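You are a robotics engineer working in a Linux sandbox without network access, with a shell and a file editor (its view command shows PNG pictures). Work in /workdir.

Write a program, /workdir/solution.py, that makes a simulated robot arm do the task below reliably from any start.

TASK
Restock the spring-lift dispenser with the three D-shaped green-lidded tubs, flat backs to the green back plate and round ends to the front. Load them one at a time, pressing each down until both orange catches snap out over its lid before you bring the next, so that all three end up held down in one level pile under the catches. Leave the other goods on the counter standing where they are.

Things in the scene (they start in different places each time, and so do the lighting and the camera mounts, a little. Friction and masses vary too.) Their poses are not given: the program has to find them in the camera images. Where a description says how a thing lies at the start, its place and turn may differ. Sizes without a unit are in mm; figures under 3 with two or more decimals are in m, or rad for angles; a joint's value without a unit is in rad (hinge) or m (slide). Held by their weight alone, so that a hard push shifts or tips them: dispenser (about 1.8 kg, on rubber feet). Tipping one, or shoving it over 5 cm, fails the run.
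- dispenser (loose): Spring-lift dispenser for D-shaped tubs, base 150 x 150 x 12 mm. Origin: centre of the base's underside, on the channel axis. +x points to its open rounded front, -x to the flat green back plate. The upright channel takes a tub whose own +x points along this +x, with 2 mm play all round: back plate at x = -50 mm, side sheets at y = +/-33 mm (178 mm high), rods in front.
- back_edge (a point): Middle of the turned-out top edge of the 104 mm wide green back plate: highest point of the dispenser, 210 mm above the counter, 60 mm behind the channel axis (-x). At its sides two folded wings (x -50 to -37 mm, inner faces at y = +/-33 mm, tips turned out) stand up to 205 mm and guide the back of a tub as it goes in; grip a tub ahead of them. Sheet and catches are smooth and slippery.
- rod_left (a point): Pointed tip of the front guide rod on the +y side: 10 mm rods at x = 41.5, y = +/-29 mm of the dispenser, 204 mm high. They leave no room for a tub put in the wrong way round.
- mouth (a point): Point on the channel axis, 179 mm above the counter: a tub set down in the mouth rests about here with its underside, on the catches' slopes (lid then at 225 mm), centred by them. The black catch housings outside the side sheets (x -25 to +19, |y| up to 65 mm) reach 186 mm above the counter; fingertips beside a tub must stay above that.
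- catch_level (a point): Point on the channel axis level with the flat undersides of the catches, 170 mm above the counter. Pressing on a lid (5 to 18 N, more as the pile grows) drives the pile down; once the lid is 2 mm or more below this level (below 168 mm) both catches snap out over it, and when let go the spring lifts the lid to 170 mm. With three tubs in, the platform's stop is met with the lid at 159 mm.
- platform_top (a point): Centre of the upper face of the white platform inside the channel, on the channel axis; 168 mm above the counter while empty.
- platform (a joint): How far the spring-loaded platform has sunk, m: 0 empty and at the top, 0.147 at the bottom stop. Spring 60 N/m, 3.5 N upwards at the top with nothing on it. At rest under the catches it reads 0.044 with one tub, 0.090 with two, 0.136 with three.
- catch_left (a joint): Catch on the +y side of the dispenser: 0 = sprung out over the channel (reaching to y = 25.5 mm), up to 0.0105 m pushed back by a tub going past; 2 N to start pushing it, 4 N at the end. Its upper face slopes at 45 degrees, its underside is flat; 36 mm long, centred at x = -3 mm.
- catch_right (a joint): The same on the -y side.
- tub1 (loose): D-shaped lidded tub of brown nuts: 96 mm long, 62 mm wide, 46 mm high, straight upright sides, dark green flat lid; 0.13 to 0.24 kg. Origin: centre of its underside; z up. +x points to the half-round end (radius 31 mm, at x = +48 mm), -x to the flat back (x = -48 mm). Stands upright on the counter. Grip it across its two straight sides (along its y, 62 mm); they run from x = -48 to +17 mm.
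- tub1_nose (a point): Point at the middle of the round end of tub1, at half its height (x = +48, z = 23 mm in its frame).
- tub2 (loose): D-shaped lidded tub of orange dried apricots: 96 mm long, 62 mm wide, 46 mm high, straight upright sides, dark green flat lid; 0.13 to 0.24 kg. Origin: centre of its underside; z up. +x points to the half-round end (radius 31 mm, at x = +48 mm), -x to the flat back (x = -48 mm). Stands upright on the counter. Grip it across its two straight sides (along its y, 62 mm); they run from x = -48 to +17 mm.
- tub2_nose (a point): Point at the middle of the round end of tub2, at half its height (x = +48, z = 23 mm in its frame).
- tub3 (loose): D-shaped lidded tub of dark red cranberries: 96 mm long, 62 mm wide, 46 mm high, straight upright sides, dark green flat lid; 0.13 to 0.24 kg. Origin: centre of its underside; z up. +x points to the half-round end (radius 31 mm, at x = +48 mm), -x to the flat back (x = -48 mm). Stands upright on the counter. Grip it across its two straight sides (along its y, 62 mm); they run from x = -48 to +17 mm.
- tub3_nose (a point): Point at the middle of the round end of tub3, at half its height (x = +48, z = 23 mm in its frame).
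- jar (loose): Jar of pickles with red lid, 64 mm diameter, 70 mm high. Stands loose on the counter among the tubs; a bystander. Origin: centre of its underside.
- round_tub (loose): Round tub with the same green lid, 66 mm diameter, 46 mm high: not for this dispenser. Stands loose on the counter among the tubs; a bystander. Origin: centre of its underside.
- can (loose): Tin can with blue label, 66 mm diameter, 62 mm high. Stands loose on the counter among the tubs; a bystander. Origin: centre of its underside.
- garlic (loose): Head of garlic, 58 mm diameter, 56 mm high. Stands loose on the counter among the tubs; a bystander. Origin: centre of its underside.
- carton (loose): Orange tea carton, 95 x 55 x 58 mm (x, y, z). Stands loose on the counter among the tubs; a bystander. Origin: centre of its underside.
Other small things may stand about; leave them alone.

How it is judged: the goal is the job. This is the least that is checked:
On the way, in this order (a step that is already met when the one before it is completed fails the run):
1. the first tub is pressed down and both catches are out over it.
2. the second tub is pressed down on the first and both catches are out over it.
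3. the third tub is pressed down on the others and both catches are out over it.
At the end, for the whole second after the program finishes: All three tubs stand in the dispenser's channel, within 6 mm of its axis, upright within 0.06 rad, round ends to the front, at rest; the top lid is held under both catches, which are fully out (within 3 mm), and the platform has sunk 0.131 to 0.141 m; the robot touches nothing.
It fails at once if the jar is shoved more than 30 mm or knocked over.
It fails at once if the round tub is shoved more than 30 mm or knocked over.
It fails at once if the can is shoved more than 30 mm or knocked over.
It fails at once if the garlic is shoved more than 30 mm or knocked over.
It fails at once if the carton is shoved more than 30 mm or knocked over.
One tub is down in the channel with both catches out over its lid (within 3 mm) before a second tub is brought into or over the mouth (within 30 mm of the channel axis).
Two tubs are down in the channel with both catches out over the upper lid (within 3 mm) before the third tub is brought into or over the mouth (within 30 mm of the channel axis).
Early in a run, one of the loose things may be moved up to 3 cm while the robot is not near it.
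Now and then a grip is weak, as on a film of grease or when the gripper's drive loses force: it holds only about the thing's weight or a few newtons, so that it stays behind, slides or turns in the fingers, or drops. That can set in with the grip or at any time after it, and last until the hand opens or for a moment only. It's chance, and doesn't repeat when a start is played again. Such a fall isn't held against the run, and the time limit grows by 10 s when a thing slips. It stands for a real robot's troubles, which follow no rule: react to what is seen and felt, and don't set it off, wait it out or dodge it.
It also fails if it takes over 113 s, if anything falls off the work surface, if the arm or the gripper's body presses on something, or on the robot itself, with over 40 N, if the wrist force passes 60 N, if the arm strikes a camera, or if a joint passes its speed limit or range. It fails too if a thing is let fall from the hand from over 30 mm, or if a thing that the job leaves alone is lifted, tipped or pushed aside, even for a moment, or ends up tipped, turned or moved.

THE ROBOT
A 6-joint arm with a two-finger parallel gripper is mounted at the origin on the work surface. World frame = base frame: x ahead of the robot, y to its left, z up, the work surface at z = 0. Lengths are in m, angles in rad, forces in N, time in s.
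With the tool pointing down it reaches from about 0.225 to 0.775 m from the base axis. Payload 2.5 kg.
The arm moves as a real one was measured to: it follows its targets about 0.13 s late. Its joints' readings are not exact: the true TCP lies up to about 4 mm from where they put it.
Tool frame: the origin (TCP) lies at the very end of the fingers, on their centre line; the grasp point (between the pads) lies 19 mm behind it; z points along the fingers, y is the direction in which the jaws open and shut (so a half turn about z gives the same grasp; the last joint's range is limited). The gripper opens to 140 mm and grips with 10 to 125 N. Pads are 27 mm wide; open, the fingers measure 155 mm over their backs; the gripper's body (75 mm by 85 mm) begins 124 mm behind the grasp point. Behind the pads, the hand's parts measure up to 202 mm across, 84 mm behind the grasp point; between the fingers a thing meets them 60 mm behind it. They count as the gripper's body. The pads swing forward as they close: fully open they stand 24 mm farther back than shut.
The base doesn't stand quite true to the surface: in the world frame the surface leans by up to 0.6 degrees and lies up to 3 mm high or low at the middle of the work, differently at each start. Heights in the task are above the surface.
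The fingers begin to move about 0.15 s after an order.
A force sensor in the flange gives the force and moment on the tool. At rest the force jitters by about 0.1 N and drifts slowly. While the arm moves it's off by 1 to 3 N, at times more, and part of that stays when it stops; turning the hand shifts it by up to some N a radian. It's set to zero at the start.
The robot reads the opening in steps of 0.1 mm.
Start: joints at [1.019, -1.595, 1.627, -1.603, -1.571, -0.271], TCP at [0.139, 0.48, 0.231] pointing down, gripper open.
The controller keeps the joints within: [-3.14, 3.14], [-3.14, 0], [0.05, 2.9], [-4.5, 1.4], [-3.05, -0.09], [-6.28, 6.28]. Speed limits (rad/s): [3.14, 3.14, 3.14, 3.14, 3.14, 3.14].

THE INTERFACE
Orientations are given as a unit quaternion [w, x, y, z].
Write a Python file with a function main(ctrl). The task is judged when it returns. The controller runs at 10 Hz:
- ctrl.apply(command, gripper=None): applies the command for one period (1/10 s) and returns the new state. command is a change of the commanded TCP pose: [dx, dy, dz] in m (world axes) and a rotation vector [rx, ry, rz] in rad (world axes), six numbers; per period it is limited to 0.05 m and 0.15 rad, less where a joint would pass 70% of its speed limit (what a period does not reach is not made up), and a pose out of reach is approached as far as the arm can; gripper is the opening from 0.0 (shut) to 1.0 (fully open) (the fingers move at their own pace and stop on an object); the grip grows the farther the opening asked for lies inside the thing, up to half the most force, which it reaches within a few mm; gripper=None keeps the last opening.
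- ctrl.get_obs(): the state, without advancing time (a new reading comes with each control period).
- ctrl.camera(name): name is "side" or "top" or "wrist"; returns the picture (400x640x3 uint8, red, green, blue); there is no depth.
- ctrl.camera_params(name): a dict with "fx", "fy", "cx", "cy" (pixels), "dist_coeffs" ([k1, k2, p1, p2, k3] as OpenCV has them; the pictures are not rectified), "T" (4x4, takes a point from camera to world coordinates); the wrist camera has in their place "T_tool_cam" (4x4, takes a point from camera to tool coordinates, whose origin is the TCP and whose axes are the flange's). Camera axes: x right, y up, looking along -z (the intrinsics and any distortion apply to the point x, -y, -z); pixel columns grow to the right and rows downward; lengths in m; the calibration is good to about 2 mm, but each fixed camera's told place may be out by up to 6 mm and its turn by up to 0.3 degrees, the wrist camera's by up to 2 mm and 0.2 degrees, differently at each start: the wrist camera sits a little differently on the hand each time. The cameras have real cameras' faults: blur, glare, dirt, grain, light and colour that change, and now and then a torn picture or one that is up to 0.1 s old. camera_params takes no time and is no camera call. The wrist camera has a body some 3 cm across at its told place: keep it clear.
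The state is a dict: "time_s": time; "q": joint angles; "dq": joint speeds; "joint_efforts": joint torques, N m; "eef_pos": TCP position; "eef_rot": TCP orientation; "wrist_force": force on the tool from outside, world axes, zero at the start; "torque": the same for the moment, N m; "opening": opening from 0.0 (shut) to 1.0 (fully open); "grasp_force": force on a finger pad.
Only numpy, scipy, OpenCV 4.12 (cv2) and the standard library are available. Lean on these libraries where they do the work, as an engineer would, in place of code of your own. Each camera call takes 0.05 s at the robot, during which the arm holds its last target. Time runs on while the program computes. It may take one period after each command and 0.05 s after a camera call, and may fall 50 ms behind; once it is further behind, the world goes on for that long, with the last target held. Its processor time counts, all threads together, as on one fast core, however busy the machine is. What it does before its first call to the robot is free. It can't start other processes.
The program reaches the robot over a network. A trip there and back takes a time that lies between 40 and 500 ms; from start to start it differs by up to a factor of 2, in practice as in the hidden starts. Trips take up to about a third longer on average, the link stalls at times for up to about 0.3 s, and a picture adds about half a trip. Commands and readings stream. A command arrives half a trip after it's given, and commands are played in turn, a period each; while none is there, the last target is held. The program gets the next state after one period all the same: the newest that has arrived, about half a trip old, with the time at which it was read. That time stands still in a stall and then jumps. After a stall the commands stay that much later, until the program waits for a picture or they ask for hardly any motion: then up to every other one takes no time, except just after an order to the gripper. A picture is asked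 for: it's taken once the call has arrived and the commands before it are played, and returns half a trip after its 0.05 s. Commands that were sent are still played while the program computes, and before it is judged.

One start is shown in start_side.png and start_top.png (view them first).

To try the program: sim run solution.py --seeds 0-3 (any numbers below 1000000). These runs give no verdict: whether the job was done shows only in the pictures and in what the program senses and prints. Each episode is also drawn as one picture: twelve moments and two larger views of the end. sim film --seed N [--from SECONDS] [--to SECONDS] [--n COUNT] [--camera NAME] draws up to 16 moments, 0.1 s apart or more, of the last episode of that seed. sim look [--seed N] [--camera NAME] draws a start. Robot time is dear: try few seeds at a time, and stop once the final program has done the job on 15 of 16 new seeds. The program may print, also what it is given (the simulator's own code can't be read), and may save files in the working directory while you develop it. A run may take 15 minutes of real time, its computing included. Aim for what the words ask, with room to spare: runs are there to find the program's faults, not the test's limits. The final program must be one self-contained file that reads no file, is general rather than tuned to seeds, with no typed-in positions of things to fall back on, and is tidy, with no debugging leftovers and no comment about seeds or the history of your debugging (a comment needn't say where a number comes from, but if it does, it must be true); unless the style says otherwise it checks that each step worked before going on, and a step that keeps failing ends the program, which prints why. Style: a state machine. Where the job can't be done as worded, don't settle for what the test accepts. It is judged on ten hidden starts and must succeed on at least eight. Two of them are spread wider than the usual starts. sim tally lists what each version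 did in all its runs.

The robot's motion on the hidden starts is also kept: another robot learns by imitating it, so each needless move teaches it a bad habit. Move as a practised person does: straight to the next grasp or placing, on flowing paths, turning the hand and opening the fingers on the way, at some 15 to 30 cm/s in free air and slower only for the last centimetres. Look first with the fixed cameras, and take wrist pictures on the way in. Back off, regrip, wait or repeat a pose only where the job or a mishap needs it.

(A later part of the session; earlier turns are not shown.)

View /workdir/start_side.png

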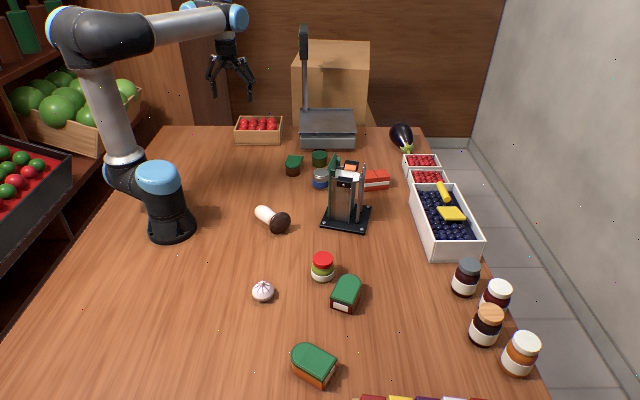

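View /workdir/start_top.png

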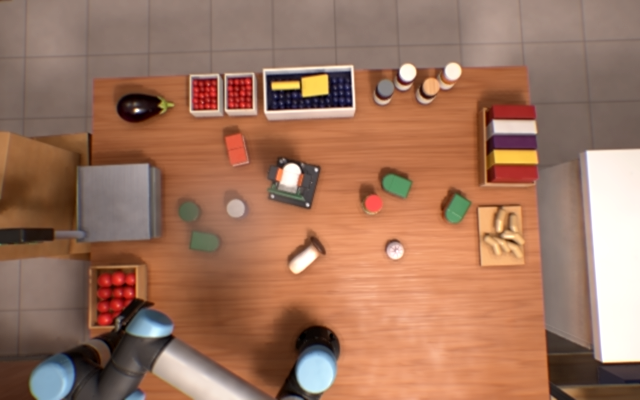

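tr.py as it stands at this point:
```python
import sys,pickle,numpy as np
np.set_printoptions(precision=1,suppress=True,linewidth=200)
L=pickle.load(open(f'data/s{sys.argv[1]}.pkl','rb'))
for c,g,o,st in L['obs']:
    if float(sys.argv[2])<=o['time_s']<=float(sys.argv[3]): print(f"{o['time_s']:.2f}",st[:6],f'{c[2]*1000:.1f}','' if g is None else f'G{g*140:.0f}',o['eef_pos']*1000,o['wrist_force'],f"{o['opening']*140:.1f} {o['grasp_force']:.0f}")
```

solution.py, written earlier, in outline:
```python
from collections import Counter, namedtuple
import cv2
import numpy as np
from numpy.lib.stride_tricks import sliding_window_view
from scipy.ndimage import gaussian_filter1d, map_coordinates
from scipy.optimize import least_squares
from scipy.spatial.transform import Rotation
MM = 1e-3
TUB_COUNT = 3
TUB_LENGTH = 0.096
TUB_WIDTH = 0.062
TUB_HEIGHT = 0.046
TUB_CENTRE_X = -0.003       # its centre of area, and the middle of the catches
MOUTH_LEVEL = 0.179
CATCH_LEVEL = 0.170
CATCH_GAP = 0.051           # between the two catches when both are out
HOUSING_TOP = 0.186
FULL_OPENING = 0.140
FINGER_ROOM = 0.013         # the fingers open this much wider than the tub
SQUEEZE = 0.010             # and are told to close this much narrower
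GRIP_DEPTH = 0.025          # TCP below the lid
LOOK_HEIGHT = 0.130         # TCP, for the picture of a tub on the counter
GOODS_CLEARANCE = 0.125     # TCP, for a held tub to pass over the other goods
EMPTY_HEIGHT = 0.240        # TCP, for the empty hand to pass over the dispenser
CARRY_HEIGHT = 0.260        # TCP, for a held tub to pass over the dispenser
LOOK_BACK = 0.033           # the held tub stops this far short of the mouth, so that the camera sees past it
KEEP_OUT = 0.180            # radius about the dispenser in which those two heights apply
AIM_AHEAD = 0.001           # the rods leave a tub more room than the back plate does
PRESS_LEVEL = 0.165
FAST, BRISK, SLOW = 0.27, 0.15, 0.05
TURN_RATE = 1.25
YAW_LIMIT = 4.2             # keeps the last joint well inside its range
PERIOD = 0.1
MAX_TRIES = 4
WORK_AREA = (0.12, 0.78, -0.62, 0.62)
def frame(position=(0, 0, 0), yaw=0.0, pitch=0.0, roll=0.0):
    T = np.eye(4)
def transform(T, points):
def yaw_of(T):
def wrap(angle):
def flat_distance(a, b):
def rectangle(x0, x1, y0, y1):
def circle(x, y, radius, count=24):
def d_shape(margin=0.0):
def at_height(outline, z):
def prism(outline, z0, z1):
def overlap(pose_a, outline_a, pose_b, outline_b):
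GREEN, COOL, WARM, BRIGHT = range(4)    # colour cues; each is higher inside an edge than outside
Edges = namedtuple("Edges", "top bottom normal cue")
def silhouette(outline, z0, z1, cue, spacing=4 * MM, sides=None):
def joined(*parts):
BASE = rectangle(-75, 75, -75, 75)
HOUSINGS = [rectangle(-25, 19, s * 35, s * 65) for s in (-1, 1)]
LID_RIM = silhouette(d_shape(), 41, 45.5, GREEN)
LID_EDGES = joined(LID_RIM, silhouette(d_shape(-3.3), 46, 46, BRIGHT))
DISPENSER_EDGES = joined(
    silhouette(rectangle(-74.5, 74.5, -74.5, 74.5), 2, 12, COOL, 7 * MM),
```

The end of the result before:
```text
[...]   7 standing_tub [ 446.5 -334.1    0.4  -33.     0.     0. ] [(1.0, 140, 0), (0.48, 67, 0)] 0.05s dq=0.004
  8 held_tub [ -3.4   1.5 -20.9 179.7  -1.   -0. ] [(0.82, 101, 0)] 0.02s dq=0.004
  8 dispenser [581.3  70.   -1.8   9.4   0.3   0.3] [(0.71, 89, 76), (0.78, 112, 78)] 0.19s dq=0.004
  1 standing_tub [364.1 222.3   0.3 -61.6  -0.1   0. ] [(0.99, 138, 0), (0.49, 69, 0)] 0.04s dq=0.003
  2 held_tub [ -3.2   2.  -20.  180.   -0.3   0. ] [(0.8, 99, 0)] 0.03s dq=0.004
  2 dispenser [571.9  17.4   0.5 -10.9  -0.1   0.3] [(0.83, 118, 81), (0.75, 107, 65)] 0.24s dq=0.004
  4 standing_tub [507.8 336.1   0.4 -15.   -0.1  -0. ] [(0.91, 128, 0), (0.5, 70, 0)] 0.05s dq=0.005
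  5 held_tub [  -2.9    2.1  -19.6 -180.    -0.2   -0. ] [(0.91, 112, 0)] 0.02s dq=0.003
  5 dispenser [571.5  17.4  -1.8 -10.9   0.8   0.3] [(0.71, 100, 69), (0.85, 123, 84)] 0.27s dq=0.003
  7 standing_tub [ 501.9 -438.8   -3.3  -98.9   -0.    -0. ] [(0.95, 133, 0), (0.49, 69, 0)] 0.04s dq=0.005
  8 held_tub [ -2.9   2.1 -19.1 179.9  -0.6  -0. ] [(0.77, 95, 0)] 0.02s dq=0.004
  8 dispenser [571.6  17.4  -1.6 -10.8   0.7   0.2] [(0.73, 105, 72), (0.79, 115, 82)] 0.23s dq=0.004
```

View /workdir/pics/film_18_9.png

```bash
cd /workdir; python3 tr.py 9 19.6 21; python3 tr.py 11 29.3 30.6; python3 - <<'E'
from solution import *
import pickle
o=[]
for s,j in ((11,0),(11,1),(9,0),(0,0)):
    n,im,P,_,_=pickle.load(open(f'data/s{s}.pkl','rb'))['im'][j]; D=spot_dispenser(View(im,P,P['T'])); print(s,None if D is None else D[:3,3]); o.append(im[...,::-1])
L=pickle.load(open(f'data/s0.pkl','rb')); o+=[L['im'][k][1][...,::-1] for k in (6,8)]
cv2.imwrite('m.png',np.vstack([np.hstack(o[:3]),np.hstack(o[3:])]))
E
```

View /workdir/m.png

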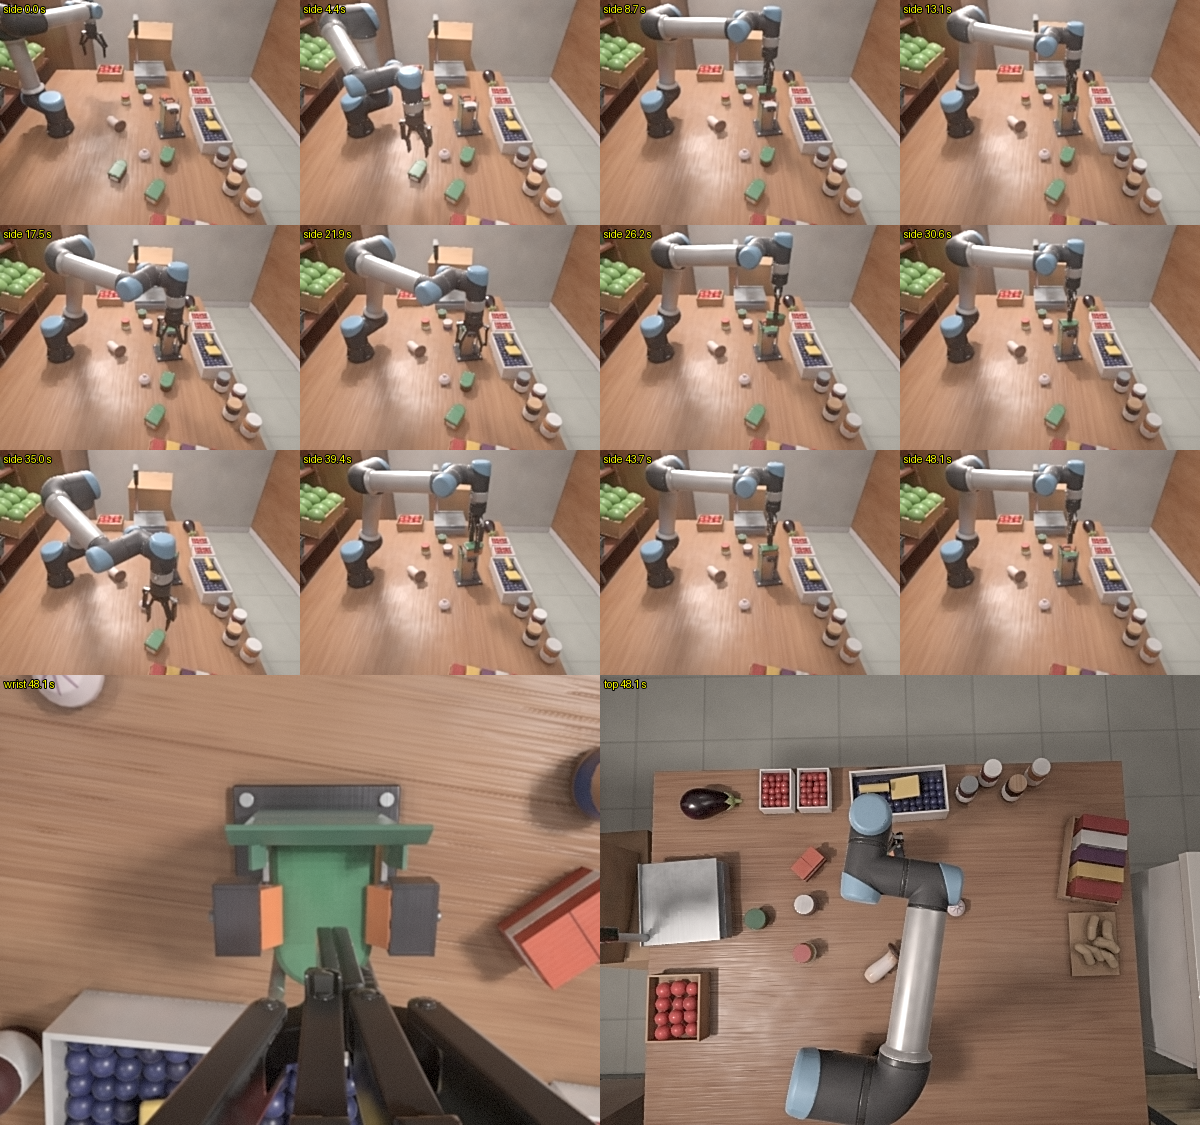

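```text
19.63 grasp 0.0 G52 [ 600.9 -222.1   20.8] [-0.8 -0.1 -0. ] 75.0 0
19.73 grasp 0.0  [ 601.  -222.2   20.1] [-0.6 -0.2  0. ] 75.0 0
19.83 grasp 0.0  [ 601.  -222.1   19.9] [-0.4 -0.3 -0.1] 74.1 0
19.93 grasp 0.0  [ 601.3 -222.3   20.5] [-0.7 -0.2  4.1] 59.4 63
20.03 carry 0.8  [ 601.3 -222.3   20.4] [-1.1  0.   4.7] 59.4 63
20.13 carry 5.6  [ 601.3 -222.3   20.4] [-0.9 -0.2  2.9] 59.4 64
20.23 carry 13.5  [ 600.9 -222.1   20.3] [ 0.  -0.4 -1.6] 61.8 6
20.33 carry 21.3  [ 600.9 -222.2   23.4] [ 0.3 -0.1 -2.9] 61.8 5
20.43 carry 25.7  [ 600.9 -222.1   31.9] [ 0.5 -0.1 -2.6] 61.8 4
20.53 carry 24.8  [ 600.9 -222.1   47.9] [ 0.3 -1.1 -2.4] 56.8 0
20.63 carry 22.2  [ 601.2 -222.    70. ] [ 2.3  0.1 -1.1] 52.0 0
20.73 carry 13.3  [ 601.7 -220.9   94.5] [-0.4 -1.  -1.4] 52.0 0
20.83 carry 5.6  [ 602.4 -217.7  118.1] [ 0.6  0.7 -0.9] 52.0 0
20.93 find_t 0.8  [ 603.2 -214.   136.5] [ 0.4 -0.7  0. ] 52.0 0
29.32 grasp 0.0 G52 [ 557.8 -371.5   19.6] [1.8 1.5 1.3] 75.0 0
29.43 grasp 0.0  [ 557.8 -371.5   18.9] [1.6 1.3 1.3] 75.0 0
29.52 grasp 0.0  [ 557.8 -371.5   18.8] [1.7 1.  1.5] 74.1 0
29.62 grasp 0.0  [ 558.1 -371.8   19.3] [1.7 0.8 7.1] 59.4 64
29.73 carry 0.8  [ 558.1 -371.8   19.3] [1.3 0.8 6. ] 59.4 63
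29.82 carry 5.6  [ 558.  -371.8   19.2] [1.8 0.9 4.3] 59.4 63
29.93 carry 13.5  [ 557.8 -371.5   19.2] [ 1.8  0.9 -0. ] 61.8 6
30.02 carry 21.3  [ 557.7 -371.4   22.2] [ 1.2  1.5 -1.2] 61.8 5
30.12 carry 25.3  [ 557.7 -371.4   30.8] [ 1.6  1.7 -1.3] 61.8 4
30.23 carry 22.6  [ 557.8 -371.4   46.7] [ 1.6  1.  -1.5] 58.3 0
30.32 carry 17.4  [ 557.9 -371.4   68.5] [1.  0.1 0.5] 52.0 0
30.43 carry 10.4  [ 558.2 -370.3   91.9] [2.1 1.6 0.5] 52.0 0
30.52 carry 4.3  [ 558.6 -366.9  112.2] [2.  3.  1.2] 52.0 0
11 None
11 [ 0.608 -0.065  0.   ]
9 [0.637 0.005 0.   ]
0 [0.572 0.088 0.   ]
```

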